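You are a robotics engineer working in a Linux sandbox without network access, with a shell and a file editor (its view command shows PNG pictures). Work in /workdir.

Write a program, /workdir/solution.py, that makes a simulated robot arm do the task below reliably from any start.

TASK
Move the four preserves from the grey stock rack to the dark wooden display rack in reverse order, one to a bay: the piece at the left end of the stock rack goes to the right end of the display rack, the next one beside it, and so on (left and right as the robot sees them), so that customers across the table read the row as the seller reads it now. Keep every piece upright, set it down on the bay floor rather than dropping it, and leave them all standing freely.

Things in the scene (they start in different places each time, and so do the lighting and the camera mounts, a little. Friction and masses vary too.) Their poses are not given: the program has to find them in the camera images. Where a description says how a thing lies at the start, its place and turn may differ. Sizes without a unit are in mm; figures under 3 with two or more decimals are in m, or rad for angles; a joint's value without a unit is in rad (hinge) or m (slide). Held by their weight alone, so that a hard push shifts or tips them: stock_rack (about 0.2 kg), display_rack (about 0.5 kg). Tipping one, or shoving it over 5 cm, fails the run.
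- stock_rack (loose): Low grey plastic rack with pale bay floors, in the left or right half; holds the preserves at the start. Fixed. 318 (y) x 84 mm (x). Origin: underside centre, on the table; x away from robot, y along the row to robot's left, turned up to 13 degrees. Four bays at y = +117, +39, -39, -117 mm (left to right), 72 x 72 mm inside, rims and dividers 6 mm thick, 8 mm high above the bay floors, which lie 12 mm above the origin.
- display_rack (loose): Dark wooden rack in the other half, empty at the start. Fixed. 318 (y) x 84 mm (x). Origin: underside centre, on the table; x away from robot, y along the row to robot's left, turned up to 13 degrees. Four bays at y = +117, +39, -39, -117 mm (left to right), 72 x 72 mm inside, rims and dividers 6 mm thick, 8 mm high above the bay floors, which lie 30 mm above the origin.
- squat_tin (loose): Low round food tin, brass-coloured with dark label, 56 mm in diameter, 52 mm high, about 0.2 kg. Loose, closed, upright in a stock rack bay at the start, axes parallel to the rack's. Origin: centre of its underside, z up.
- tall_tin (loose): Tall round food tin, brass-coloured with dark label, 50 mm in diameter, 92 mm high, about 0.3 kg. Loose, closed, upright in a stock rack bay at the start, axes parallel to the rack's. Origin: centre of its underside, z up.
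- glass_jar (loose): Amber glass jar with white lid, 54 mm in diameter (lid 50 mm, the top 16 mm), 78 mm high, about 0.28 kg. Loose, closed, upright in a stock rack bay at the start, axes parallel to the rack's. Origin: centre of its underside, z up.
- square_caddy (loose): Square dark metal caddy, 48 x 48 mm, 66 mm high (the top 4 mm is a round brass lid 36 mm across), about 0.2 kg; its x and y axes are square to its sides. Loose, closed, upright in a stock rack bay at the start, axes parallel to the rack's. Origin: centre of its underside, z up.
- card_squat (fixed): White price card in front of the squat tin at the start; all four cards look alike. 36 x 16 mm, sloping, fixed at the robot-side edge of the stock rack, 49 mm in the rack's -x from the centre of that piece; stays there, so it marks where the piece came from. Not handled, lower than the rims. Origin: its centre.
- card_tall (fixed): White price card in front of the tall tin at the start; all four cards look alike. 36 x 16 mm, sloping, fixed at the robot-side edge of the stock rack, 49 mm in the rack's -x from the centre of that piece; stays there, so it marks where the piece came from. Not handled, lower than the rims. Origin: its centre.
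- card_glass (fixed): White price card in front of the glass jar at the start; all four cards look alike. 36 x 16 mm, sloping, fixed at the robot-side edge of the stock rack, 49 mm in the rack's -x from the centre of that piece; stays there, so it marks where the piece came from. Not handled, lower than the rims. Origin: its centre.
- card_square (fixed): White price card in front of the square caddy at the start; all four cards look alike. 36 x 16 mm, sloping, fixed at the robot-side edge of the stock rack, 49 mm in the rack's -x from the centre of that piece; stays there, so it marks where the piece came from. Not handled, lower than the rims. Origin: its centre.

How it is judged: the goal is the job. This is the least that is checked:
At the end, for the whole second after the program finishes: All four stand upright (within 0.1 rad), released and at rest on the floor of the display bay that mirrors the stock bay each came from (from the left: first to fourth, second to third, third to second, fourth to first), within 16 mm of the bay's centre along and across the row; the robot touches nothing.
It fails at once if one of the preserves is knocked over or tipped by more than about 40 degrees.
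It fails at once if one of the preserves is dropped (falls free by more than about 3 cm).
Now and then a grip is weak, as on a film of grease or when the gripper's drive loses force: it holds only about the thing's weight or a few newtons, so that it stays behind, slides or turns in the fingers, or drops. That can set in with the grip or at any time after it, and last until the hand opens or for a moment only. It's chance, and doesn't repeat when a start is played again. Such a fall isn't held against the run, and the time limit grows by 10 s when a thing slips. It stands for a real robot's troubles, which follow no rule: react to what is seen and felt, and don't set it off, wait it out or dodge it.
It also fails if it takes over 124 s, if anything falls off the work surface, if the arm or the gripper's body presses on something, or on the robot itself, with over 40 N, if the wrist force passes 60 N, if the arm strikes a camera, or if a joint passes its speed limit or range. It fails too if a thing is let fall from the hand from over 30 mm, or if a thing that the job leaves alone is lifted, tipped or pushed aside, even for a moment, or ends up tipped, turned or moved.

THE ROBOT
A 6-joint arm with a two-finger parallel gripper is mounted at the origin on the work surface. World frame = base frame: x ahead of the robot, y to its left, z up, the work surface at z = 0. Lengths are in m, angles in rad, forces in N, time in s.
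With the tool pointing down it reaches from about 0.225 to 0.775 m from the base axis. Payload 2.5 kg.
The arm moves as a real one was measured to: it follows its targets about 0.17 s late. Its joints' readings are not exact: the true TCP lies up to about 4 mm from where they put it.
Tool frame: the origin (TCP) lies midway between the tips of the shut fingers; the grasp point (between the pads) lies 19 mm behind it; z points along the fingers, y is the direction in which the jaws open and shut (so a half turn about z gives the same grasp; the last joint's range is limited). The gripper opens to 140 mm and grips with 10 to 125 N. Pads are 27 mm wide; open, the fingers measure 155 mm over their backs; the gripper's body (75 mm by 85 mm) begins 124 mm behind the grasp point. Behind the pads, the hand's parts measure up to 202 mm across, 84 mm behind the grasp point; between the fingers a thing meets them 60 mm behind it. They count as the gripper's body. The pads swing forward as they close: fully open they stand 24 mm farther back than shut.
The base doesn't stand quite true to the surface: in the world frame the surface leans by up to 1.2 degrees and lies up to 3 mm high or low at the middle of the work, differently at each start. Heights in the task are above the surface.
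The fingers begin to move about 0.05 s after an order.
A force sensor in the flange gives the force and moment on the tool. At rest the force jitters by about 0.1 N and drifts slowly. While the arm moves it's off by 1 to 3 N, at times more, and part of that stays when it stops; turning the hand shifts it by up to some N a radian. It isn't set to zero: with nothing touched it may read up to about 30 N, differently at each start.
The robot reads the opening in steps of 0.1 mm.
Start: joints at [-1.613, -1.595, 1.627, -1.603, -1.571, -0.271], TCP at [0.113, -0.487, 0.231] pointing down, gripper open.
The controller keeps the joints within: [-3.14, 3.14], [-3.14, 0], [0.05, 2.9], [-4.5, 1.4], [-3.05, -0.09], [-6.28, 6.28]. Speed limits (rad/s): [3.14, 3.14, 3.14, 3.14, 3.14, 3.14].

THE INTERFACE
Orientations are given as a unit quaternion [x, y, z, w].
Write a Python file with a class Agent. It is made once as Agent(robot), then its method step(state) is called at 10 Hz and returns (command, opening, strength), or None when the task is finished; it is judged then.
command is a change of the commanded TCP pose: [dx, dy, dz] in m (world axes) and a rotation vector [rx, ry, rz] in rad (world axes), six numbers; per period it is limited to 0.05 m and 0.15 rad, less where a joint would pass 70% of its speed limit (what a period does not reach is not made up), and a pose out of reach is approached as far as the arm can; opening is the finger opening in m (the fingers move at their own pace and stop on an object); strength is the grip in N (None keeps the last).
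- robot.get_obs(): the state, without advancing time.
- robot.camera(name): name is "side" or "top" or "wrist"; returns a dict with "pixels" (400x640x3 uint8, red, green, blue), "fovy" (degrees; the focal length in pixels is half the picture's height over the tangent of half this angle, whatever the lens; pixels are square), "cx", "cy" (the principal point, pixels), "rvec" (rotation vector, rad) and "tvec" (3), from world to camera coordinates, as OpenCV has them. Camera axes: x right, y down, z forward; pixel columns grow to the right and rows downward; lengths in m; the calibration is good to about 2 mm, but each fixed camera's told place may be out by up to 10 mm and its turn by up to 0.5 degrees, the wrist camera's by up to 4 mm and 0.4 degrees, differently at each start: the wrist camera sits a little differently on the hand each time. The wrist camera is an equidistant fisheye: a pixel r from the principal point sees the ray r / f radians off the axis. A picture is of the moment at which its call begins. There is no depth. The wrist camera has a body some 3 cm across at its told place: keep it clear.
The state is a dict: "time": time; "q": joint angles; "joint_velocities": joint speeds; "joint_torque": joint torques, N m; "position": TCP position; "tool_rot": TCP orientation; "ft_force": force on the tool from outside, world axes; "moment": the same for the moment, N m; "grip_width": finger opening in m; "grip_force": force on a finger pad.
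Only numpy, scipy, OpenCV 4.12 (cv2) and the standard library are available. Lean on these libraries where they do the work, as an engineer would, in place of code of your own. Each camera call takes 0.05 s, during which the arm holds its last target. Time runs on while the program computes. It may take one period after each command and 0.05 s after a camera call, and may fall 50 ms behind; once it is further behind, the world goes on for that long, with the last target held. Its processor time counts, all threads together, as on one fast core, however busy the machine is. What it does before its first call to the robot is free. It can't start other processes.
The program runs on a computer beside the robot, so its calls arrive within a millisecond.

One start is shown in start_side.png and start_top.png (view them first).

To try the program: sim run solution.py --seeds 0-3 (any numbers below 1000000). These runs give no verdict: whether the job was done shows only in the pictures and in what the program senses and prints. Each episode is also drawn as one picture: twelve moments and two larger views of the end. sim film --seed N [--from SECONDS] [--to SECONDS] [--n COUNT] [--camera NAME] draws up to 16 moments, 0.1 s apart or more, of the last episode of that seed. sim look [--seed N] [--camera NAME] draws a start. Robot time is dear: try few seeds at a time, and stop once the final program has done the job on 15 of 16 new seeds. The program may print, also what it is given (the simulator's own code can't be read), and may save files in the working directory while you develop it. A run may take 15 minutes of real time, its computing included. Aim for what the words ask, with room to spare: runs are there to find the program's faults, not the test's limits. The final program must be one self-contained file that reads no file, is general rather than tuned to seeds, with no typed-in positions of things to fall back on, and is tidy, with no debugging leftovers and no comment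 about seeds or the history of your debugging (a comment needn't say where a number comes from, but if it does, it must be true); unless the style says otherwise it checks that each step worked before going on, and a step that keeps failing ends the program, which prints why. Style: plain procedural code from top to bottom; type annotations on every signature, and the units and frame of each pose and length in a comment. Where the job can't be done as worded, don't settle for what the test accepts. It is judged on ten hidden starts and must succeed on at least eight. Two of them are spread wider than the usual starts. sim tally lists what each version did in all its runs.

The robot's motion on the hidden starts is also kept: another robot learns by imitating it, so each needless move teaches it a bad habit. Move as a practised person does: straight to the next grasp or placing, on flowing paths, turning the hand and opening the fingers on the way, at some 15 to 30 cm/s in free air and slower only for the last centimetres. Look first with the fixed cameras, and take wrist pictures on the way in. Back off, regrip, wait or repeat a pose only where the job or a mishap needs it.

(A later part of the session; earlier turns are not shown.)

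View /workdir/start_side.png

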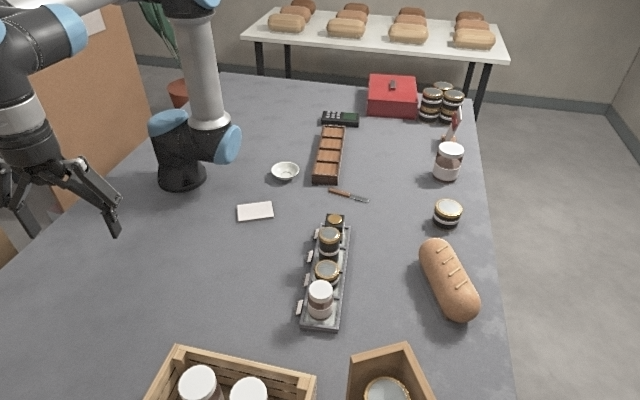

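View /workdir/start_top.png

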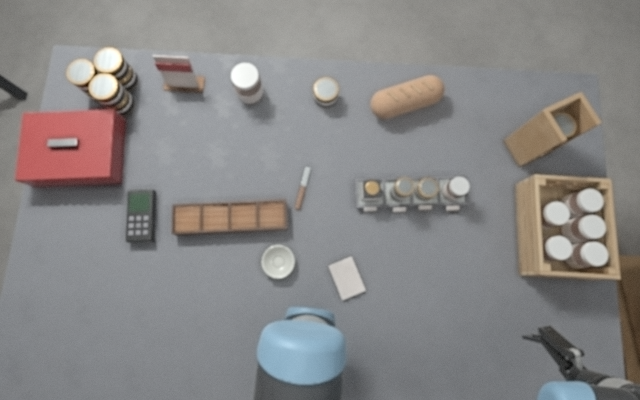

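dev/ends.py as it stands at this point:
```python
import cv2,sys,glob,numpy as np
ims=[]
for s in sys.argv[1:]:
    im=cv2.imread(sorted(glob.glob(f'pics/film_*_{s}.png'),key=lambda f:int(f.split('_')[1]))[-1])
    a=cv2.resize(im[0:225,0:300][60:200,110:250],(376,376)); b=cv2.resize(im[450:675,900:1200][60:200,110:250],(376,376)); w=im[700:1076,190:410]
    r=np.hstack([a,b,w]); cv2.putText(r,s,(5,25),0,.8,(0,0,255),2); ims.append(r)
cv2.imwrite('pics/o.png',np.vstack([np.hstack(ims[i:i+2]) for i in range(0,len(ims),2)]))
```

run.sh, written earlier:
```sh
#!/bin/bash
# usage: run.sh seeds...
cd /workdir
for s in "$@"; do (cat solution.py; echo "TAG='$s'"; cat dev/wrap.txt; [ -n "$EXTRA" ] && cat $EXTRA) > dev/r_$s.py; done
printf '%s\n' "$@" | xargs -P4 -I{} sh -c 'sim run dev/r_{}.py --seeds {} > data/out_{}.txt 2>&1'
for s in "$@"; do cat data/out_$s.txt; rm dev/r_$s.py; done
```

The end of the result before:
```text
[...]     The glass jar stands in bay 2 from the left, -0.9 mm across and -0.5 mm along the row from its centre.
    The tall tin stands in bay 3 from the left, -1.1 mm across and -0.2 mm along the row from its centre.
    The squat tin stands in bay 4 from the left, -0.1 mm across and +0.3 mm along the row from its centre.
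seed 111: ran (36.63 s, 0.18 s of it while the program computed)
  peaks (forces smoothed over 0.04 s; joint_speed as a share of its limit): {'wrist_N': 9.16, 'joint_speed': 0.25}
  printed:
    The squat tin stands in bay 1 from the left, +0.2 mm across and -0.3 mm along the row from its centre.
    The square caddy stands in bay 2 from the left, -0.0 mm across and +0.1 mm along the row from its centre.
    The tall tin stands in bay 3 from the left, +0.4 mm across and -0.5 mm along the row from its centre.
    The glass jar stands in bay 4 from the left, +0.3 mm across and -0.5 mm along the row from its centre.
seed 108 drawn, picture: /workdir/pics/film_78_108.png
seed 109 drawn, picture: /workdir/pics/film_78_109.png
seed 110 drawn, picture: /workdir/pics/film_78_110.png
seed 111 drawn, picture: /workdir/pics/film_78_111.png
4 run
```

```bash
cd /workdir && sim tally solution.py | tail -40; cat dev/run.sh dev/lg.py; python3 dev/lg.py 107 9.5 14
```

```bash
cd /workdir && sed -n 1,120p solution.py
```

```bash
cd /workdir && sed -n 480,930p solution.py
```

```text
versions 1-27: 55 runs
version 28, dev/r_23.py: 1 runs, on seeds 23; peak wrist force 13 N, highest fall 0 mm, largest shift of a thing to be left alone 0 mm
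version 29, dev/r_16.py: 1 runs, on seeds 16; peak wrist force 4 N, highest fall 79 mm, largest shift of a thing to be left alone 0 mm
version 30, dev/r_17.py: 1 runs, on seeds 17; peak wrist force 22 N, highest fall 34 mm, largest shift of a thing to be left alone 0 mm
version 31, dev/r_21.py: 1 runs, on seeds 21; peak wrist force 16 N, highest fall 5 mm, largest shift of a thing to be left alone 0 mm
version 32, dev/r_3.py: 1 runs, on seeds 3; peak wrist force 20 N, highest fall 30 mm, largest shift of a thing to be left alone 0 mm
version 33, dev/r_32.py: 1 runs, on seeds 32; peak wrist force 4 N, highest fall 25 mm, largest shift of a thing to be left alone 2 mm
version 34, dev/r_31.py: 1 runs, on seeds 31; peak wrist force 20 N, highest fall 11 mm, largest shift of a thing to be left alone 0 mm
version 35, dev/r_30.py: 1 runs, on seeds 30; peak wrist force 13 N, highest fall 0 mm, largest shift of a thing to be left alone 0 mm
version 36, solution.py as it stands: 12 runs, on seeds 100-111; peak wrist force 29 N, highest fall 0 mm, largest shift of a thing to be left alone 0 mm
version 37, dev/r_106.py: 1 runs, on seeds 106; peak wrist force 11 N, highest fall 0 mm, largest shift of a thing to be left alone 0 mm
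version 38, dev/r_104.py: 1 runs, on seeds 104; peak wrist force 15 N, highest fall 0 mm, largest shift of a thing to be left alone 0 mm
version 39, dev/r_107.py: 1 runs, on seeds 107; peak wrist force 27 N, highest fall 0 mm, largest shift of a thing to be left alone 0 mm
#!/bin/bash
# usage: run.sh seeds...
cd /workdir
for s in "$@"; do (cat solution.py; echo "TAG='$s'"; cat dev/wrap.txt; [ -n "$EXTRA" ] && cat $EXTRA) > dev/r_$s.py; done
printf '%s\n' "$@" | xargs -P4 -I{} sh -c 'sim run dev/r_{}.py --seeds {} > data/out_{}.txt 2>&1'
for s in "$@"; do cat data/out_$s.txt; rm dev/r_$s.py; done
import pickle,sys,numpy as np
np.set_printoptions(suppress=True,linewidth=200,precision=1)
def ld(t):
    f=open(f'/workdir/data/log_{t}.pkl','rb'); L=[]
    while True:
        try: L.append(pickle.load(f))
        except EOFError: return L
L=ld(sys.argv[1]); a,b=float(sys.argv[2]),float(sys.argv[3])
T=L[0][0]['position'].copy()
for s,c in L:
    if c is None: break
    T=T+c[0][:3]
    if a<=s['time']<=b: print('%.2f'%s['time'],s['position']*1000,'cmd',T*1000,'F',s['ft_force'],'M',s['moment']*100,'w %.1f gf %.1f'%(s['grip_width']*1000,s['grip_force']),c[1:])
9.53 [515.3 -61.4 124.3] cmd [552.8  15.7 130.1] F [0.4 2.  1.5] M [ 6.2  4.9 -0.4] w 80.0 gf 0.0 (0.08, 24.0)
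9.68 [531.5 -28.5 126.9] cmd [565.3  40.6 131.4] F [-1.6 -0.8  1.4] M [-16.8  16.5  -3.7] w 80.0 gf 0.0 (0.08, 24.0)
9.78 [544.9  -2.5 129. ] cmd [582.1  74.4 129.9] F [-0.6  1.1  2.1] M [ 6.5  7.2 -3.7] w 80.0 gf 0.0 (0.08, 24.0)
9.93 [562.3  32.8 130.9] cmd [590.3  90.7 124. ] F [-1.6 -0.2  2.5] M [-7.2 18.  -6.2] w 80.0 gf 0.0 (0.08, 24.0)
10.03 [574.5  56.9 130.3] cmd [597.9 106.  107.8] F [-0.3  1.9  2.4] M [19.7  4.  -0.1] w 80.0 gf 0.0 (0.08, 24.0)
10.18 [587.6  84.2 124.5] cmd [599.8 109.9  92.6] F [0.5 0.7 2.8] M [ 7.5  8.1 -3.3] w 80.0 gf 0.0 (0.08, 24.0)
10.28 [594.   97.  114.5] cmd [599.8 110.3  69.8] F [-0.7  1.8  2.7] M [18.   0.9  1.1] w 80.0 gf 0.0 (0.08, 24.0)
10.43 [598.7 107.3  96. ] cmd [599.8 110.4  59.1] F [-0.9  1.5  3. ] M [13.1  3.1 -2.4] w 80.0 gf 0.0 (0.08, 24.0)
10.53 [599.7 109.3  80.7] cmd [599.8 110.4  52.1] F [-1.   2.4  1.6] M [ 9.3  7.  -1.5] w 80.0 gf 0.0 (0.08, 24.0)
10.62 [599.7 110.   67. ] cmd [599.8 110.5  48.7] F [-0.5  1.5  1.5] M [ 8.8 11.6 -6.4] w 80.0 gf 0.0 (0.08, 24.0)
10.72 [599.7 110.3  57.5] cmd [599.8 110.5  48.3] F [0.7 1.2 2.7] M [11.5 11.4 -5.8] w 80.0 gf 0.0 (0.08, 24.0)
10.82 [599.7 110.4  51.9] cmd [599.8 110.5  48.3] F [-0.2  1.6  2.4] M [ 9.3 10.9 -4.7] w 80.0 gf 0.0 (0.08, 24.0)
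10.93 [599.7 110.5  49.4] cmd [599.8 110.5  48.3] F [-0.3  0.8  2.5] M [11.2  9.4 -2.5] w 80.0 gf 0.0 (0.0, 24.0)
11.03 [599.7 110.5  48.6] cmd [599.8 110.5  48.3] F [-0.2  1.7  1.9] M [ 6.6  8.2 -3.5] w 70.1 gf 0.0 (0.0, 24.0)
11.12 [600.  110.5  48.6] cmd [599.8 110.5  52.1] F [-0.1  1.9  5. ] M [ 8.4 17.1 -4.7] w 49.3 gf 23.7 (0.0, 24.0)
11.28 [599.9 110.5  48.8] cmd [599.8 110.5  59.2] F [ 0.1  1.6 -1.3] M [ 3.8  0.6 -4.2] w 49.3 gf 24.1 (0.0, 24.0)
11.38 [599.5 110.5  50.7] cmd [599.4 109.4  76.9] F [ 0.6  1.8 -1.6] M [ 5.1  1.  -7.2] w 49.3 gf 24.0 (0.0, 24.0)
11.53 [599.4 110.3  58.1] cmd [597.2 103.4  90.1] F [ 0.1  1.4 -1.7] M [11.3  2.8 -4.4] w 49.2 gf 24.0 (0.0, 24.0)
11.62 [599.1 109.4  69. ] cmd [601.5 110.4  70.1] F [ 1.1  2.6 -0.9] M [18.4 -1.  -7.1] w 48.8 gf 24.0 (0.0, 24.0)
11.78 [598.6 105.6  83.5] cmd [601.5 110.4  69. ] F [-0.9  0.5  1.5] M [-17.9  13.2  -5.7] w 48.6 gf 28.2 (0.0, 24.0)
11.88 [599.9 107.8  77.3] cmd [601.5 110.4  67.9] F [-0.4  1.5 -1.8] M [11.4  8.  -3.1] w 48.6 gf 28.2 (0.0, 24.0)
11.97 [600.8 109.6  71.8] cmd [601.5 110.4  71.8] F [-8.8  1.7 25.6] M [-30.1 321.4  -3.9] w 48.6 gf 30.3 (0.08, 24.0)
12.07 [601.7 110.1  70.5] cmd [601.9 110.8  66.2] F [-1.4  1.1  0.4] M [ 7.5 11.8 -1.4] w 58.5 gf 0.0 (0.08, 24.0)
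12.22 [601.6 110.4  70.6] cmd [601.9 110.9  61.3] F [-0.8  1.7  2.4] M [ 4.3  6.2 -3.9] w 80.0 gf 0.0 (0.08, 24.0)
12.32 [601.9 110.6  68.1] cmd [601.3 110.9  54.6] F [-0.7  2.1  2.5] M [ 9.4  7.6 -2.6] w 80.0 gf 0.0 (0.08, 24.0)
12.47 [601.8 110.8  62.4] cmd [600.9 110.9  50.3] F [-0.4  1.1  2.6] M [8.1 7.2 0.5] w 80.0 gf 0.0 (0.08, 24.0)
12.57 [601.6 110.9  57.8] cmd [600.7 110.9  47.8] F [-0.7  1.   1.6] M [ 6.2  7.  -3.1] w 80.0 gf 0.0 (0.08, 24.0)
12.68 [601.1 110.9  53.1] cmd [600.7 110.9  47.7] F [-0.5  1.3  2.2] M [ 8.7 11.  -2. ] w 80.0 gf 0.0 (0.08, 24.0)
12.78 [600.8 110.9  49.9] cmd [600.7 110.9  47.6] F [-0.2  1.5  1.5] M [ 8.6 10.7 -4.2] w 80.0 gf 0.0 (0.08, 24.0)
12.88 [600.7 110.9  48.4] cmd [600.7 110.9  47.6] F [0.2 1.2 2.1] M [ 6.3  9.4 -7.1] w 80.0 gf 0.0 (0.0, 24.0)
12.97 [600.7 110.9  47.9] cmd [600.7 110.9  47.6] F [0.2 1.3 1.6] M [ 6.8  6.7 -4.3] w 70.1 gf 0.0 (0.0, 24.0)
13.07 [600.9 110.9  48. ] cmd [600.7 110.9  51.6] F [0.6 2.  5. ] M [10.1 13.3 -5. ] w 49.3 gf 23.8 (0.0, 24.0)
13.22 [600.8 110.9  48.1] cmd [600.7 110.9  58.6] F [-0.2  1.5 -0.9] M [ 6.3  2.9 -4.2] w 49.3 gf 24.1 (0.0, 24.0)
13.32 [600.3 110.9  50. ] cmd [600.3 109.9  75.5] F [-0.5  1.6 -2.2] M [ 7.3 11.  -4.9] w 49.3 gf 24.2 (0.0, 24.0)
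13.47 [600.3 110.8  57.4] cmd [598.2 104.1  88.3] F [-1.4  1.9 -2.2] M [ 6.5  8.  -3.1] w 49.3 gf 24.2 (0.0, 24.0)
13.57 [600.  109.9  67.8] cmd [591.5  85.8 105.1] F [-1.4  2.3 -2.2] M [16.2  1.3 -3.6] w 49.3 gf 24.2 (0.0, 24.0)
13.72 [598.1 104.3  84.6] cmd [584.6  67.2 112.6] F [ 0.6  3.2 -3.4] M [34.5 -1.  -7.8] w 49.3 gf 24.2 (0.0, 24.0)
13.82 [594.   92.9  96.4] cmd [571.2  30.5 119.1] F [ 0.   2.2 -1.1] M [20.3  2.8 -6. ] w 49.3 gf 24.2 (0.0, 24.0)
13.97 [586.   70.4 109.4] cmd [561.8   4.8 122.7] F [ 0.7  5.1 -2.5] M [ 51.1 -11.3  -8.4] w 49.3 gf 24.2 (0.0, 24.0)
```

```text
"""Move four preserves from the stock rack to the display rack, in reverse order.

The fixed cameras find both racks and the order of the pieces. The wrist camera refines the lids
and the display rack on the way in, and watches the piece in the hand. Each piece is gripped from
above with the jaws across the row, carried over, and lowered until the bay floor is felt.

Units are m, rad, N and s. Frames:
  world  the robot's base frame, z up.
  rack   x across the row (away from the robot), y along it (to the left), z up.
  hand   origin at the TCP, axes like those of the rack it faces: the jaws move along x, z is up.
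A "pose" is [x, y, z, yaw] of the hand frame (or of a rack) in the world.
"""
from __future__ import annotations

import itertools
from collections.abc import Generator
from dataclasses import dataclass, field, replace
from typing import Any

import cv2
import numpy as np
from numpy.typing import ArrayLike
from scipy.ndimage import uniform_filter1d
from scipy.spatial.transform import Rotation

Array = np.ndarray
Command = tuple[Array, float, float]
Steps = Generator[Command, None, Any]


# ---------------------------------------------------------------- the things

@dataclass(frozen=True)
class Kind:
    name: str
    height: float  # m
    width: float  # m, between the pads
    lid_radius: float  # m, as it shows in the pictures
    lid_band: float  # m, how far the lid's colour goes down the side
    lid_style: str  # "ring" (brass rim), "white" or "disc" (all brass)
    grasp_height: float  # m, TCP above the underside


KINDS = (
    Kind("squat tin", 0.052, 0.056, 0.028, 0.003, "ring", 0.016),
    Kind("tall tin", 0.092, 0.050, 0.025, 0.003, "ring", 0.038),
    Kind("glass jar", 0.078, 0.054, 0.0246, 0.016, "white", 0.024),
    Kind("square caddy", 0.066, 0.048, 0.0187, 0.002, "disc", 0.018),
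)
ORDERS = list(itertools.permutations(range(len(KINDS))))
RING_WIDTH = 0.0054  # m, of a tin's brass rim
BAY_Y = (-0.117, -0.039, 0.039, 0.117)  # m, rack frame, right to left
BAY_HALF = (0.036, 0.036)  # m, rack x and y
RACK_HALF = (0.042, 0.159)  # m, rack x and y
RIM = 0.008  # m above a bay floor
STOCK_FLOOR = 0.012  # m above the table
DISPLAY_FLOOR = 0.030  # m above the table

# ---------------------------------------------------------------- the motion

PERIOD = 0.1  # s
TOOL_DOWN = np.array([[0.0, -1, 0], [-1, 0, 0], [0, 0, -1]])  # tool axes in the hand frame
TRAVEL_SPEED = 0.28  # m/s
VERTICAL_SPEED = 0.18  # m/s
TURN_SPEED = 0.9  # rad/s
TOUCH_SPEED = 0.011  # m/s
BLEND_TIME = 0.5  # s over which speed and direction change
CLEARANCE = 0.030  # m, above whatever is passed over
REACH = 0.77  # m from the base axis
LOOKOUT_HEIGHT = 0.2  # m, world z of the TCP when it has to look for something
JAW_ROOM = 0.030  # m, opening beyond a piece's width
GRIP = 24.0  # N
TOUCH_FORCE = 4.0  # N
PAD_CENTRE = 0.019  # m, hand z
SLIPS = ([(slide, 0.0) for slide in (0.0, 0.008, -0.008, 0.016, 0.024, 0.032)]  # m and rad, tried in turn
         + list(itertools.product((0.0, 0.012), (0.15, -0.15))))
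MAX_ATTEMPTS = 6  # for one piece

BRASS, WHITE, WOOD, RED = range(4)  # picture channels
CELL = 0.002  # m, grid on which lids are searched


class Failure(Exception):
    """A step that cannot be made to work."""


@dataclass
class View:
    channels: Array  # rows x columns x (BRASS, WHITE, WOOD, RED)
    rot: Array  # world to camera axes
    eye: Array  # m, world
    velocity: Array  # m/s, world
    focal: float  # pixels
    centre: Array  # pixels
    on_wrist: bool
    tool_pos: Array  # m, world
    tool_rot: Array  # tool to world axes
    opening: float  # m


@dataclass
class Track:
    """Estimate of a lid's or a rack floor's centre.

    state: x, y, z (m, world); yaw and tilt about its own x (rad); for each of three groups of edges
    how far (pixels) blur shifts them; and how far (s) the exposure makes a picture lag.
    """
    state: Array
    cov: Array
    sightings: int = 0
    support: float = 0.0  # share of the edges found where the last fit puts them


@dataclass
class Piece:
    kind: Kind
    bay: int  # of the display rack
    lid: Track
    in_stock: bool = True  # still where it stood at the start
    stock_floor: Array | None = None  # m, world: the floor under it there, once measured
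```

```text
    return bool(np.hypot(ray[0], ray[1]) < -slope * ray[2])


def share_stock_floor(cell: Cell, piece: Piece, track: Track) -> Track:
    """The track with its height taken from the nearest place where the stock rack has been measured."""
    floors = [other.stock_floor for other in cell.pieces if other.stock_floor is not None]
    if not (piece.in_stock and floors):
        return track
    distances = [np.linalg.norm(floor[:2] - track.state[:2]) for floor in floors]  # m
    state, cov = track.state.copy(), track.cov.copy()
    state[2] = floors[np.argmin(distances)][2] + piece.kind.height
    cov[2, 2] = 0.001 ** 2 + (0.012 * min(distances)) ** 2
    return Track(state, cov)


def update_lid(cell: Cell, view: View, piece: Piece) -> None:
    """Refine a standing piece's lid, searching for it if it is new or not where it was."""
    kind, old = piece.kind, piece.lid
    others = [other for other in cell.pieces if other is not piece]
    if not (steeply_below(view, old.state[:3], 0.7) and in_sight(view, old.state[None, :3])[0]):
        return
    fitted = fit_lid(view, kind, old, others) if old.sightings else None
    if fitted is None:
        start = loosened(old, [0.01, 0.01, 0, 0, 0]) if old.sightings else share_stock_floor(cell, piece, old)
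        score, centre = find_lid(view, kind, start.state[:3], 0.028, others)
        if score < (0.8 if old.sightings else 0.55):
            return
        fitted = fit_lid(view, kind, replace(start, state=np.r_[centre, start.state[3:]]), others)
    if fitted is None:
        return
    if all(other.stock_floor is None for other in cell.pieces):  # the top camera's error is common to all
        for other in others:
            other.lid.state[:2] += fitted.state[:2] - old.state[:2]
    piece.lid = fitted
    if piece.in_stock:
        piece.stock_floor = underside(kind, fitted)


def update_display(cell: Cell, view: View) -> None:
    """Refine the display rack's pose (world) if the picture shows enough of it."""
    state = cell.display.state
    if steeply_below(view, state[:3], 1.0):
        edges = display_outline((view.eye - state[:3]) @ axes_of(state))
        fitted = fit_outline(view, cell.display, edges, cell.pieces)
        if 0 < cell.display.sightings < 6:  # an early fit may have caught a wrong edge
            fresh = fit_outline(view, cell.display_from_top, edges, cell.pieces)
            if fresh and fresh.support > (fitted.support if fitted else 0.55) + 0.15:
                fitted = fresh
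        cell.display = fitted or cell.display


def glance(cell: Cell) -> View | None:
    """A wrist picture, unless there was one just now."""
    now = cell.robot.get_obs()["time"]
    if now - cell.last_look < 2.2 * PERIOD:
        return None
    cell.last_look = now
    return take_view(cell.robot, "wrist")


# ---------------------------------------------------------------- moving

def command(cell: Cell, pose: Array, opening: float) -> Command:
    """The command that takes the hand toward a pose (world) and the fingers toward an opening (m)."""
    change = pose - cell.target
    change /= max(1.0, np.linalg.norm(change[:3]) / 0.048, abs(change[3]) / 0.14)
    cell.target = cell.target + change
    return np.r_[change[:3], 0, 0, change[3]], opening, GRIP


def overpass(cell: Cell, goal: Array, carried: Piece | None, hang: float) -> list[Array]:
    """Poses (world) of the lowest straight arch from the hand to above the goal pose (world).

    hang (m) is how far the lowest part of the hand or its load is below the TCP.
    """
    share = np.linspace(0, 1, 81)
    line = cell.target + share[:, None] * (goal - cell.target)  # poses, world
    need = np.full(len(share), cell.display.state[2] + RIM)  # m, world z of what lies beneath
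    for piece in cell.pieces:
        if piece is not carried:
            near = np.linalg.norm(line[:, :2] - piece.lid.state[:2], axis=1) < 0.072
            need[near] = np.maximum(need[near], piece.lid.state[2])
    line[:, 2] = need + CLEARANCE + hang
    line[0, 2] = max(line[0, 2], cell.target[2])
    corners = [0]
    while corners[-1] < len(share) - 1:  # upper hull of the heights
        i = corners[-1]
        slope = (line[i + 1:, 2] - line[i, 2]) / (share[i + 1:] - share[i])
        corners.append(i + 1 + int(np.flatnonzero(slope > slope.max() - 1e-9)[-1]))
    return list(line[corners])


def plan(cell: Cell, poses: list[Array], vertical_speed: float = VERTICAL_SPEED) -> Route:
    """A smooth timed route from the hand through the poses (world); vertical_speed in m/s."""
    poses = np.array([cell.target, *poses])
    legs = np.diff(poses, axis=0)
    spans = np.hypot(np.hypot(legs[:, 0], legs[:, 1]) / TRAVEL_SPEED, legs[:, 2] / vertical_speed)
    spans = np.maximum(spans, np.abs(legs[:, 3]) / TURN_SPEED) + 1e-6
    stamps = np.r_[0, np.cumsum(spans)] + BLEND_TIME / 2
    times = np.arange(0, stamps[-1] + BLEND_TIME / 2 + 0.02, 0.01)
    path = np.stack([np.interp(times, stamps, column) for column in poses.T], axis=1)
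    path = uniform_filter1d(path, round(BLEND_TIME / 0.01), axis=0, mode="nearest")
    return Route(cell.robot.get_obs()["time"] + times, path)


def next_pose(cell: Cell, route: Route, correction: Array) -> Array:
    """Where (world) the route is a period from now, eased over by a correction (world) of its end."""
    time = cell.robot.get_obs()["time"] + PERIOD
    pose = np.array([np.interp(time, route.times, column) for column in route.poses.T])
    way = np.linalg.norm(route.poses[-1, :2] - route.poses[0, :2])  # m
    away = 1.0 if way < 0.03 else min(1.0, 2 * np.linalg.norm(pose[:2] - route.poses[0, :2]) / way)
    route.shift += 0.5 * (correction * [away, away, 1, away] - route.shift)
    return pose + route.shift


def time_left(cell: Cell, route: Route) -> float:
    """Time (s) until the route's last pose is commanded."""
    return route.times[-1] - cell.robot.get_obs()["time"]


# ---------------------------------------------------------------- picking up

def grasp_pose(piece: Piece) -> Array:
    """Hand pose (world) for gripping the piece."""
    top, bottom = piece.lid.state[:3], underside(piece.kind, piece.lid)
    height = piece.kind.grasp_height + (0.0 if piece.in_stock else 0.005)  # m; a stray may stand by a rim
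    return np.r_[bottom + (top - bottom) * height / piece.kind.height, piece.lid.state[3]]


def look_around(cell: Cell, wanted: Piece) -> None:
    """Take a wrist picture if something that needs measuring is near the hand, and use it."""
    places = [p.lid.state[:2] for p in cell.pieces if p is wanted or p.lid.sightings < 3]
    if cell.display.sightings < 6:
        places.append(cell.display.state[:2])
    hand = cell.robot.get_obs()["position"]  # m, world
    if any(np.linalg.norm(place - hand[:2]) < 0.2 for place in places) and (view := glance(cell)):
        update_display(cell, view)
        for piece in cell.pieces:
            update_lid(cell, view, piece)


def reach_for(cell: Cell, piece: Piece) -> Steps:
    """Bring the open fingers round the piece. False if its lid is not seen or the hand is not there."""
    goal, opening = grasp_pose(piece), piece.kind.width + JAW_ROOM  # pose, world; m
    if piece.lid.sightings:
        headroom = 0.0  # m, to see the lid from above before the fingers reach it
    else:
        headroom = 0.02 if any(other.lid.sightings for other in cell.pieces) else 0.075
    over = np.linalg.norm(goal[:2] - cell.target[:2]) < 0.008 and abs(goal[3] - cell.target[3]) < 0.05
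    route = plan(cell, ([] if over else overpass(cell, goal, None, headroom)) + [goal],
                 VERTICAL_SPEED if piece.in_stock else 0.1)
    while time_left(cell, route) > -PERIOD:
        if time_left(cell, route) > 0.25:
            look_around(cell, piece)
        pose = next_pose(cell, route, grasp_pose(piece) - goal)
        arriving = not over and time_left(cell, route) < 1.0 and pose[2] < piece.lid.state[2]
        if arriving and piece.lid.sightings == 0:
            return False
        yield command(cell, pose, opening)
    hand = hand_pose(cell.robot.get_obs())
    if np.linalg.norm(hand[:3] - cell.target[:3]) > 0.007:  # the arm fell short of some command
        cell.target = hand
        return False
    return True


def let_go(cell: Cell, piece: Piece, pose: Array) -> Steps:
    """Open the fingers while the hand settles at a pose (world)."""
    opening = piece.kind.width + JAW_ROOM
    for _ in range(8):
        yield command(cell, pose, opening)
        if cell.robot.get_obs()["grip_width"] > piece.kind.width + 0.006:
            return
    raise Failure("the fingers do not open")


def grip(cell: Cell, piece: Piece) -> Steps:
    """Close on the piece. The load, or None (and the fingers open) if they do not meet its width."""
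    for _ in range(7):
        yield command(cell, cell.target, 0.0)
        state = cell.robot.get_obs()
        fits = abs(state["grip_width"] - piece.kind.width) < 0.005
        if fits and state["grip_force"] > 0.6 * GRIP:
            hand, lid = hand_pose(state), piece.lid.state
            held = np.r_[(lid[:3] - hand[:3]) @ turn(hand[3]), 0, lid[4:]]  # track state, hand frame
            sigma = np.array([0.004, 0.0015, 0.001, 1e-4, 0.005, 0.3, 0.3, 0.3, 1e-4])
            return Load(piece, Track(held, np.diag(sigma ** 2)))
    yield from let_go(cell, piece, cell.target)
    return None


# ---------------------------------------------------------------- carrying and setting down

def slipped(lid: Track, slide: float, swing: float) -> Track:
    """The held lid (hand frame) after sliding down (m) and swinging (rad) between the pads."""
    state = lid.state.copy()
    state[2] -= slide
    state[1] -= np.sin(swing) * (state[2] - PAD_CENTRE)
    state[4] += swing
    return replace(lid, state=state)


def watch_load(cell: Cell, load: Load) -> None:
    """Measure how the piece sits in the fingers, and whatever else the picture shows."""
    view = glance(cell)
    if view is None:
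        return
    axes, kind = view.tool_rot @ TOOL_DOWN.T, load.piece.kind
    close_up = replace(view, rot=view.rot @ axes, eye=(view.eye - view.tool_pos) @ axes,
                       velocity=np.zeros(3), tool_pos=np.zeros(3), tool_rot=TOOL_DOWN)  # in the hand frame
    best = None
    for slide, swing in SLIPS:
        fitted = fit_lid(close_up, kind, slipped(load.lid, slide, swing), [])
        needed = max(best.support + 0.1 if best else 0.0, 0.9 if swing else 0.0)  # shadows can mimic a swing
        if fitted and fitted.support > needed:
            best = fitted
        if best and best.support > 0.75:
            break
    if best:
        load.lid = loosened(best, [0, 0, 0.004, 0, 0.003])
    load.piece.lid.state[:3] = view.tool_pos + axes @ load.lid.state[:3]
    update_display(cell, view)
    for other in cell.pieces:
        if other.in_stock:
            update_lid(cell, view, other)


def feel_push(cell: Cell, load: Load) -> float:
    """How much (N) the upward force on the tool has just grown."""
    load.lifts.append(cell.robot.get_obs()["ft_force"][2])
    return float(load.lifts[-1] - np.median(load.lifts[-8:]))


def is_lost(cell: Cell, load: Load) -> bool:
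    """Whether the fingers have closed to well under the piece's width (m)."""
    return cell.robot.get_obs()["grip_width"] < load.piece.kind.width - 0.012


def bay_floor(cell: Cell, piece: Piece) -> Array:
    """Pose (world) of the middle of the floor of the piece's display bay."""
    return np.r_[to_world(cell.display.state, np.array([0, BAY_Y[piece.bay], 0])), cell.display.state[3]]


def standing_pose(load: Load, spot: Array) -> Array:
    """Hand pose (world) at which the load stands on a spot (pose, world)."""
    return spot - np.r_[turn(spot[3]) @ underside(load.piece.kind, load.lid), 0]


def carry(cell: Cell, load: Load, origin: Array) -> Steps:
    """Take the load from its origin (pose, world) to just above its bay.

    Returns "arrived", "weak" if the grip gives way while still over the origin, "lost", or "unseen"
    if the wrist camera has not made out the display rack by the time the hand is to go down.
    """
    piece, depth = load.piece, load.lid.state[2]  # m, hand z of the lid as gripped
    goal = standing_pose(load, bay_floor(cell, piece))  # world
    hang = -underside(piece.kind, load.lid)[2]  # m below the TCP
    route = plan(cell, overpass(cell, goal, piece, hang) + [goal + [0, 0, 0.011, 0]])
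    while time_left(cell, route) > PERIOD:
        watch_load(cell, load)
        state, push = cell.robot.get_obs(), feel_push(cell, load)
        if is_lost(cell, load):
            return "lost"
        giving_way = state["grip_force"] < 0.5 * GRIP or depth - load.lid.state[2] > 0.016
        if giving_way and np.linalg.norm(state["position"][:2] - origin[:2]) < 0.02:
            return "weak"
        if time_left(cell, route) < 0.5 and cell.display.sightings == 0:
            return "unseen"
        if time_left(cell, route) < 0.5 and push > 2 * TOUCH_FORCE:
            break
        yield command(cell, next_pose(cell, route, standing_pose(load, bay_floor(cell, piece)) - goal), 0.0)
    return "arrived"


def lower(cell: Cell, load: Load, spot: Array) -> Steps:
    """Lower the load onto a spot (pose, world) until the floor takes it. False if it is lost."""
    while not is_lost(cell, load):
        state, push = cell.robot.get_obs(), feel_push(cell, load)
        gap = state["position"][2] - standing_pose(load, spot)[2]  # m
        slack = state["grip_force"] < 0.5 * GRIP
        if push > (TOUCH_FORCE if gap < 0.012 else 2 * TOUCH_FORCE) or (slack and gap < 0.003):
            return True
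        if gap < -0.010 or state["position"][2] < spot[2] + RIM:  # it rides up in a weak grip, unfelt
            return True
        if gap > 0.012:
            watch_load(cell, load)
        pose = standing_pose(load, spot)  # world
        speed = np.clip(3 * (cell.target[2] - pose[2] - 0.004), TOUCH_SPEED, 0.08)  # m/s
        pose[2] = min(cell.target[2], state["position"][2]) - speed * PERIOD
        yield command(cell, pose, 0.0)
    return False


def release(cell: Cell, load: Load) -> Steps:
    """Stop pressing, open, and note that the piece has yet to be seen standing there."""
    hand, piece = hand_pose(cell.robot.get_obs()), load.piece
    top = hand[:3] + turn(hand[3]) @ underside(piece.kind, load.lid) + [0, 0, piece.kind.height]  # m, world
    piece.lid = lid_track(np.r_[top, hand[3]], 0.004)
    piece.lid.cov[2, 2] = 0.002 ** 2
    yield from let_go(cell, piece, np.r_[cell.target[:2], hand[2], cell.target[3]])


# ---------------------------------------------------------------- after a mishap

def finger_room(cell: Cell, piece: Piece, yaw: float) -> float:
    """Least distance (m) from the open fingers, at this yaw (rad, world), to anything known."""
    corners = list(itertools.product((-0.058, -0.043, 0.043, 0.058), (-0.014, 0.014), (0,)))  # m, hand frame
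    fingers = piece.lid.state[:3] + corners @ turn(yaw).T  # m, world
    room = min(np.linalg.norm(fingers[:, :2] - other.lid.state[:2], axis=1).min() - 0.03
               for other in cell.pieces if other is not piece)
    if grasp_pose(piece)[2] < cell.display.state[2] + RIM + 0.004:
        over_rack = (fingers - cell.display.state[:3]) @ turn(cell.display.state[3])
        room = min(room, np.max(np.abs(over_rack[:, :2]) - RACK_HALF, axis=1).min())
    return float(room)


def square_yaw(view: View, lid: Array) -> float:
    """Yaw (rad, world, to a quarter turn) of the caddy's sides around its lid's centre (m, world)."""
    grid = plane_grid(lid[:2] - 0.04, lid[:2] + 0.04, 0.001, lid[2] - 0.004)
    slope_x, slope_y = np.gradient(sample(view, project(view, grid))[..., RED])
    slope = (slope_x + 1j * slope_y)[np.abs(np.linalg.norm(grid - lid, axis=-1) - 0.028) < 0.006]
    return float(np.angle(np.sum(np.abs(slope) ** 2 * np.exp(4j * np.angle(slope)))) / 4)


def free_yaw(cell: Cell, view: View, piece: Piece) -> float:
    """The yaw (rad, world) nearest the display rack's at which the fingers fit round a stray piece."""
    turns = np.radians([0, 15, -15, 30, -30, 45, -45, 60, -60, 75, -75, 90])
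    yaws = cell.display.state[3] + turns
    if piece.kind.lid_style == "disc":
        square = square_yaw(view, piece.lid.state[:3])
        yaws = np.array([square, square - np.copysign(np.pi / 2, square)])
    return float(yaws[np.argmax([min(finger_room(cell, piece, yaw), 0.01) for yaw in yaws])])


def lookout_route(cell: Cell, place: Array) -> Route:
    """A route straight up and then over to a place (m, world xy), or as near as the arm reaches."""
    place = place * min(1.0, REACH / np.linalg.norm(place))
    return plan(cell, [np.r_[xy, LOOKOUT_HEIGHT, cell.target[3]] for xy in (cell.target[:2], place)])


def inspect_display(cell: Cell, load: Load) -> Steps:
    """Measure the display rack from higher up, where the load hides none of it."""
    route = lookout_route(cell, to_world(cell.display.state, np.array([0, 0.19, 0]))[:2])
    while time_left(cell, route) > -PERIOD:
        watch_load(cell, load)
        yield command(cell, next_pose(cell, route, np.zeros(4)), 0.0)
    if cell.display.sightings == 0:
        raise Failure("the wrist camera cannot make out the display rack")


def search_for(cell: Cell, piece: Piece) -> Steps:
    """Look down on where the piece should be, and find it standing somewhere near."""
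    kind, others = piece.kind, [other for other in cell.pieces if other is not piece]
    table = cell.display.state[2] - DISPLAY_FLOOR  # m, world z
    guess = piece.lid.state[:2].copy()  # m, world
    for along in (0.06, -0.04, 0.16):  # m, world y from the guess to the TCP; the camera is to its right
        route = lookout_route(cell, guess + [0, along])
        while time_left(cell, route) > -PERIOD:
            yield command(cell, next_pose(cell, route, np.zeros(4)), kind.width + JAW_ROOM)
        view, best, best_score = take_view(cell.robot, "wrist"), None, 0.7
        for other in others:
            update_lid(cell, view, other)
        for floor in (0.0, STOCK_FLOOR, DISPLAY_FLOOR):
            score, centre = find_lid(view, kind, np.r_[guess, table + floor + kind.height], 0.16, others)
            start = loosened(lid_track(np.r_[centre, cell.target[3]], 0.01), [0, 0, 0.005, 0, 0.06])
            if score > best_score and (fitted := fit_lid(view, kind, start, others)):
                best, best_score = fitted, score
        if best:
            piece.lid = best
            piece.lid.state[3] = free_yaw(cell, view, piece)
            return
    raise Failure(f"the {kind.name} is not to be found standing upright")


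# ---------------------------------------------------------------- the job

def move_piece(cell: Cell, piece: Piece) -> Steps:
    """One attempt at taking the piece to its bay."""
    if not (yield from reach_for(cell, piece)):
        print(f"The {piece.kind.name} could not be reached where it was expected.")
        yield from search_for(cell, piece)
        return
    origin = np.r_[underside(piece.kind, piece.lid), cell.target[3]]  # pose, world
    load = yield from grip(cell, piece)
    if load is None:
        print(f"No firm grip on the {piece.kind.name}.")
        piece.lid = loosened(piece.lid, [0.004, 0.004, 0, 0, 0])
        return
    was_in_stock, piece.in_stock = piece.in_stock, False
    outcome = yield from carry(cell, load, origin)
    if outcome == "unseen":
        yield from inspect_display(cell, load)
        outcome = yield from carry(cell, load, origin)
    spot = origin if outcome == "weak" else bay_floor(cell, piece)  # pose, world
    if outcome == "lost" or not (yield from lower(cell, load, spot)):
        print(f"The {piece.kind.name} slipped out of the fingers.")
        cell.display = loosened(cell.display, [0.003, 0.003, 0, 0.01, 0])
        yield from search_for(cell, piece)
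        return
    yield from release(cell, load)
    if outcome == "weak":
        print(f"The grip on the {piece.kind.name} gave way; put it back to grip again.")
        piece.in_stock = was_in_stock


def bay_offset(cell: Cell, piece: Piece) -> Array:
    """From the middle of its display bay's floor to the piece's underside (m, rack frame)."""
    floor = bay_floor(cell, piece)
    return (underside(piece.kind, piece.lid) - floor[:3]) @ turn(floor[3])


def in_its_bay(cell: Cell, piece: Piece) -> bool:
    """Whether the piece stands within the rims of its display bay."""
    offset = np.abs(bay_offset(cell, piece))
    return bool(offset[:2].max() < BAY_HALF[0] - piece.kind.width / 2 + 0.001 and offset[2] < 0.02)


def withdraw(cell: Cell, piece: Piece) -> Steps:
    """Lift the fingers clear of the piece, looking at the row."""
    route = plan(cell, [np.r_[cell.target[:2], piece.lid.state[2] + 0.04, cell.target[3]]])
    while time_left(cell, route) > -PERIOD:
        look_around(cell, piece)
        yield command(cell, next_pose(cell, route, np.zeros(4)), piece.kind.width + JAW_ROOM)


def do_job(robot: Any) -> Steps:
    """Work from the stock rack's right end: the wrist camera then looks across empty bays."""
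    cell = survey(robot)
    while waiting := [piece for piece in cell.pieces if not in_its_bay(cell, piece)]:
        piece = waiting[0]
        piece.attempts += 1
        if piece.attempts > MAX_ATTEMPTS:
            raise Failure(f"the {piece.kind.name} is not in its bay after {MAX_ATTEMPTS} attempts")
        yield from move_piece(cell, piece)
        if all(in_its_bay(cell, other) for other in cell.pieces):
            yield from withdraw(cell, piece)
            for unseen in [other for other in cell.pieces if other.lid.sightings == 0]:
                yield from search_for(cell, unseen)
    for piece in cell.pieces:
        across, along, _ = 1000 * bay_offset(cell, piece)  # mm, rack frame
        print(f"The {piece.kind.name} stands in bay {len(BAY_Y) - piece.bay} from the left, "
              f"{across:+.1f} mm across and {along:+.1f} mm along the row from its centre.")


class Agent:
    def __init__(self, robot: Any) -> None:
        cv2.setNumThreads(1)
        self.steps = do_job(robot)

    def step(self, state: dict[str, Any]) -> Command | None:
        try:
```

```bash
cd /workdir && sim run solution.py --seeds 112-115 2>&1 | tail -60; sim tally solution.py | tail -5; python3 dev/ends.py 108 109 110 111 112 113 114 115
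```

```text
seed 112: ran (35.83 s, 0.17 s of it while the program computed)
  peaks (forces smoothed over 0.04 s; joint_speed as a share of its limit): {'wrist_N': 15.76, 'joint_speed': 0.35}
  printed:
    The tall tin stands in bay 1 from the left, -1.3 mm across and -0.2 mm along the row from its centre.
    The squat tin stands in bay 2 from the left, -0.4 mm across and +0.0 mm along the row from its centre.
    The square caddy stands in bay 3 from the left, -0.3 mm across and +0.8 mm along the row from its centre.
    The glass jar stands in bay 4 from the left, -0.4 mm across and +0.5 mm along the row from its centre.
seed 113: ran (31.48 s, 0.18 s of it while the program computed)
  peaks (forces smoothed over 0.04 s; joint_speed as a share of its limit): {'wrist_N': 11.57, 'joint_speed': 0.28}
  printed:
    The squat tin stands in bay 1 from the left, -2.3 mm across and -3.2 mm along the row from its centre.
    The square caddy stands in bay 2 from the left, -0.4 mm across and -7.3 mm along the row from its centre.
    The glass jar stands in bay 3 from the left, -0.6 mm across and -2.5 mm along the row from its centre.
    The tall tin stands in bay 4 from the left, -0.2 mm across and -0.9 mm along the row from its centre.
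seed 114: ran (33.73 s, 0.18 s of it while the program computed)
  peaks (forces smoothed over 0.04 s; joint_speed as a share of its limit): {'wrist_N': 7.93, 'joint_speed': 0.23}
  printed:
    The squat tin stands in bay 1 from the left, -0.9 mm across and -1.2 mm along the row from its centre.
    The square caddy stands in bay 2 from the left, -0.5 mm across and -0.6 mm along the row from its centre.
    The tall tin stands in bay 3 from the left, -0.3 mm across and -1.0 mm along the row from its centre.
    The glass jar stands in bay 4 from the left, -0.6 mm across and -0.7 mm along the row from its centre.
seed 115: ran (36.23 s, 0.18 s of it while the program computed)
  peaks (forces smoothed over 0.04 s; joint_speed as a share of its limit): {'wrist_N': 11.28, 'joint_speed': 0.22}
  printed:
    The glass jar stands in bay 1 from the left, -0.7 mm across and -2.4 mm along the row from its centre.
    The squat tin stands in bay 2 from the left, +0.2 mm across and -1.3 mm along the row from its centre.
    The tall tin stands in bay 3 from the left, +0.4 mm across and -0.1 mm along the row from its centre.
    The square caddy stands in bay 4 from the left, +0.4 mm across and -0.3 mm along the row from its centre.
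seed 112 drawn, picture: /workdir/pics/film_82_112.png
seed 113 drawn, picture: /workdir/pics/film_82_113.png
seed 114 drawn, picture: /workdir/pics/film_82_114.png
seed 115 drawn, picture: /workdir/pics/film_82_115.png
4 run
version 35, dev/r_30.py: 1 runs, on seeds 30; peak wrist force 13 N, highest fall 0 mm, largest shift of a thing to be left alone 0 mm
version 36, solution.py as it stands: 16 runs, on seeds 100-115; peak wrist force 29 N, highest fall 0 mm, largest shift of a thing to be left alone 0 mm
version 37, dev/r_106.py: 1 runs, on seeds 106; peak wrist force 11 N, highest fall 0 mm, largest shift of a thing to be left alone 0 mm
version 38, dev/r_104.py: 1 runs, on seeds 104; peak wrist force 15 N, highest fall 0 mm, largest shift of a thing to be left alone 0 mm
version 39, dev/r_107.py: 1 runs, on seeds 107; peak wrist force 27 N, highest fall 0 mm, largest shift of a thing to be left alone 0 mm
```

View /workdir/pics/o.png

View /workdir/pics/film_82_113.png

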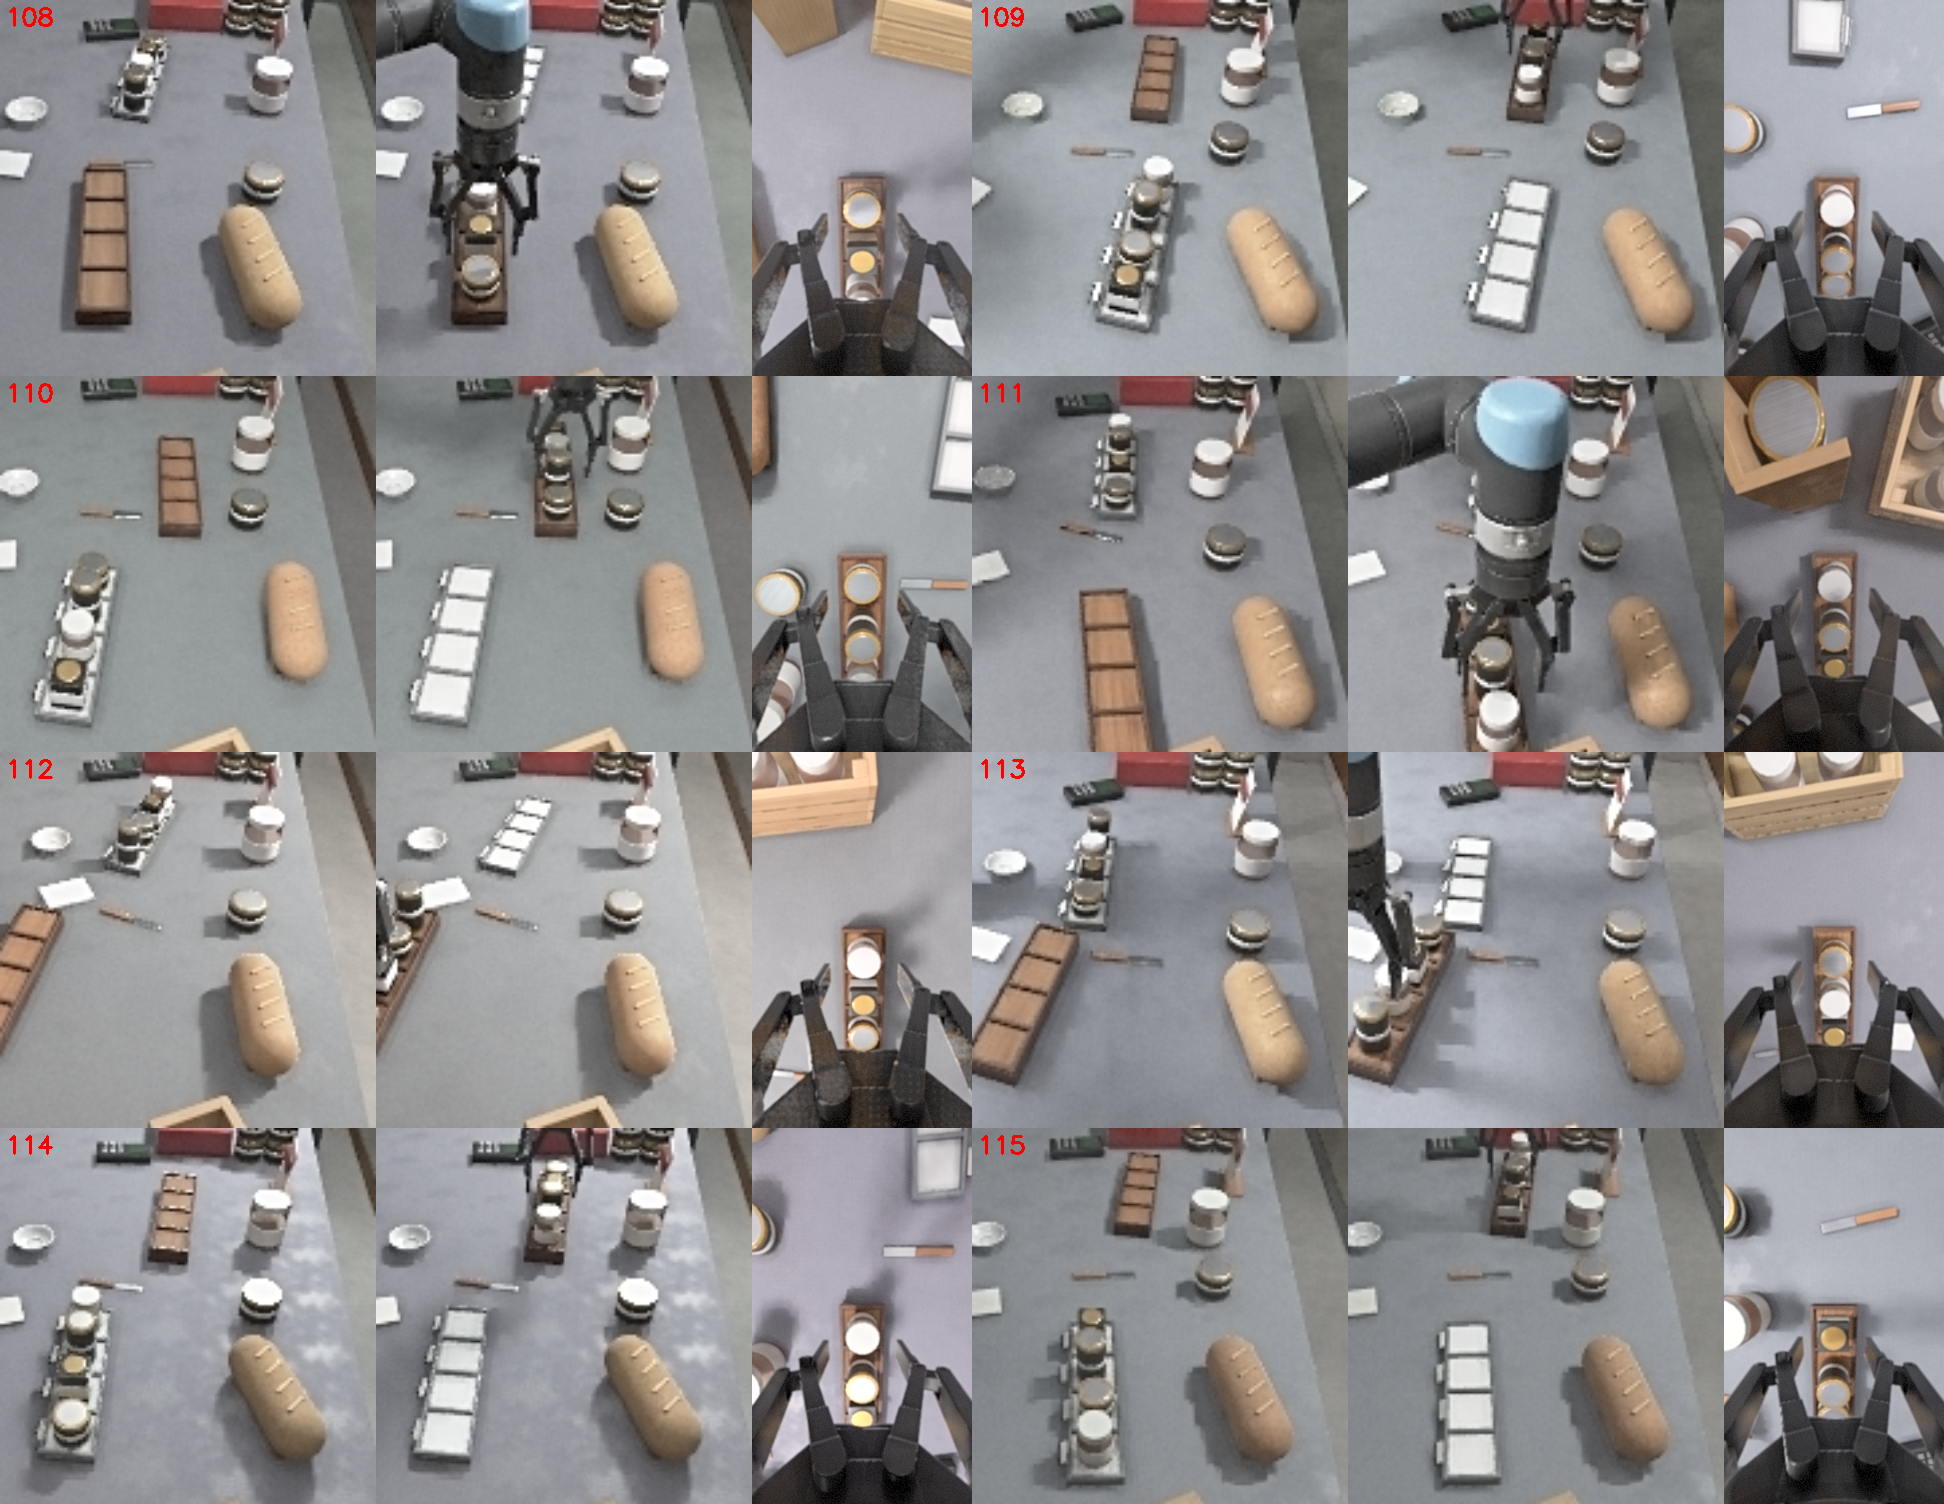

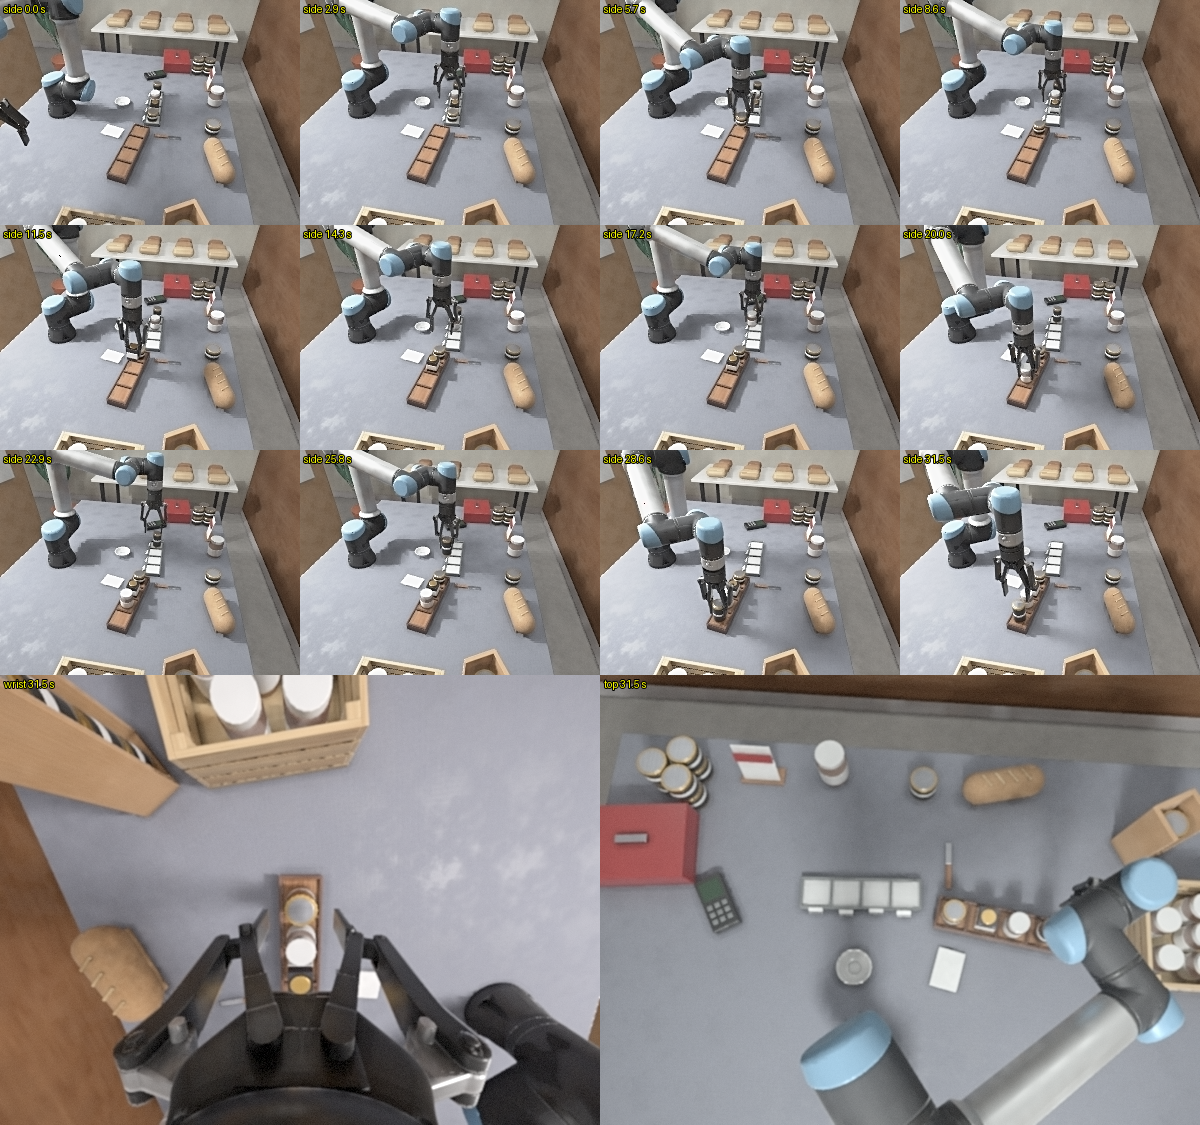

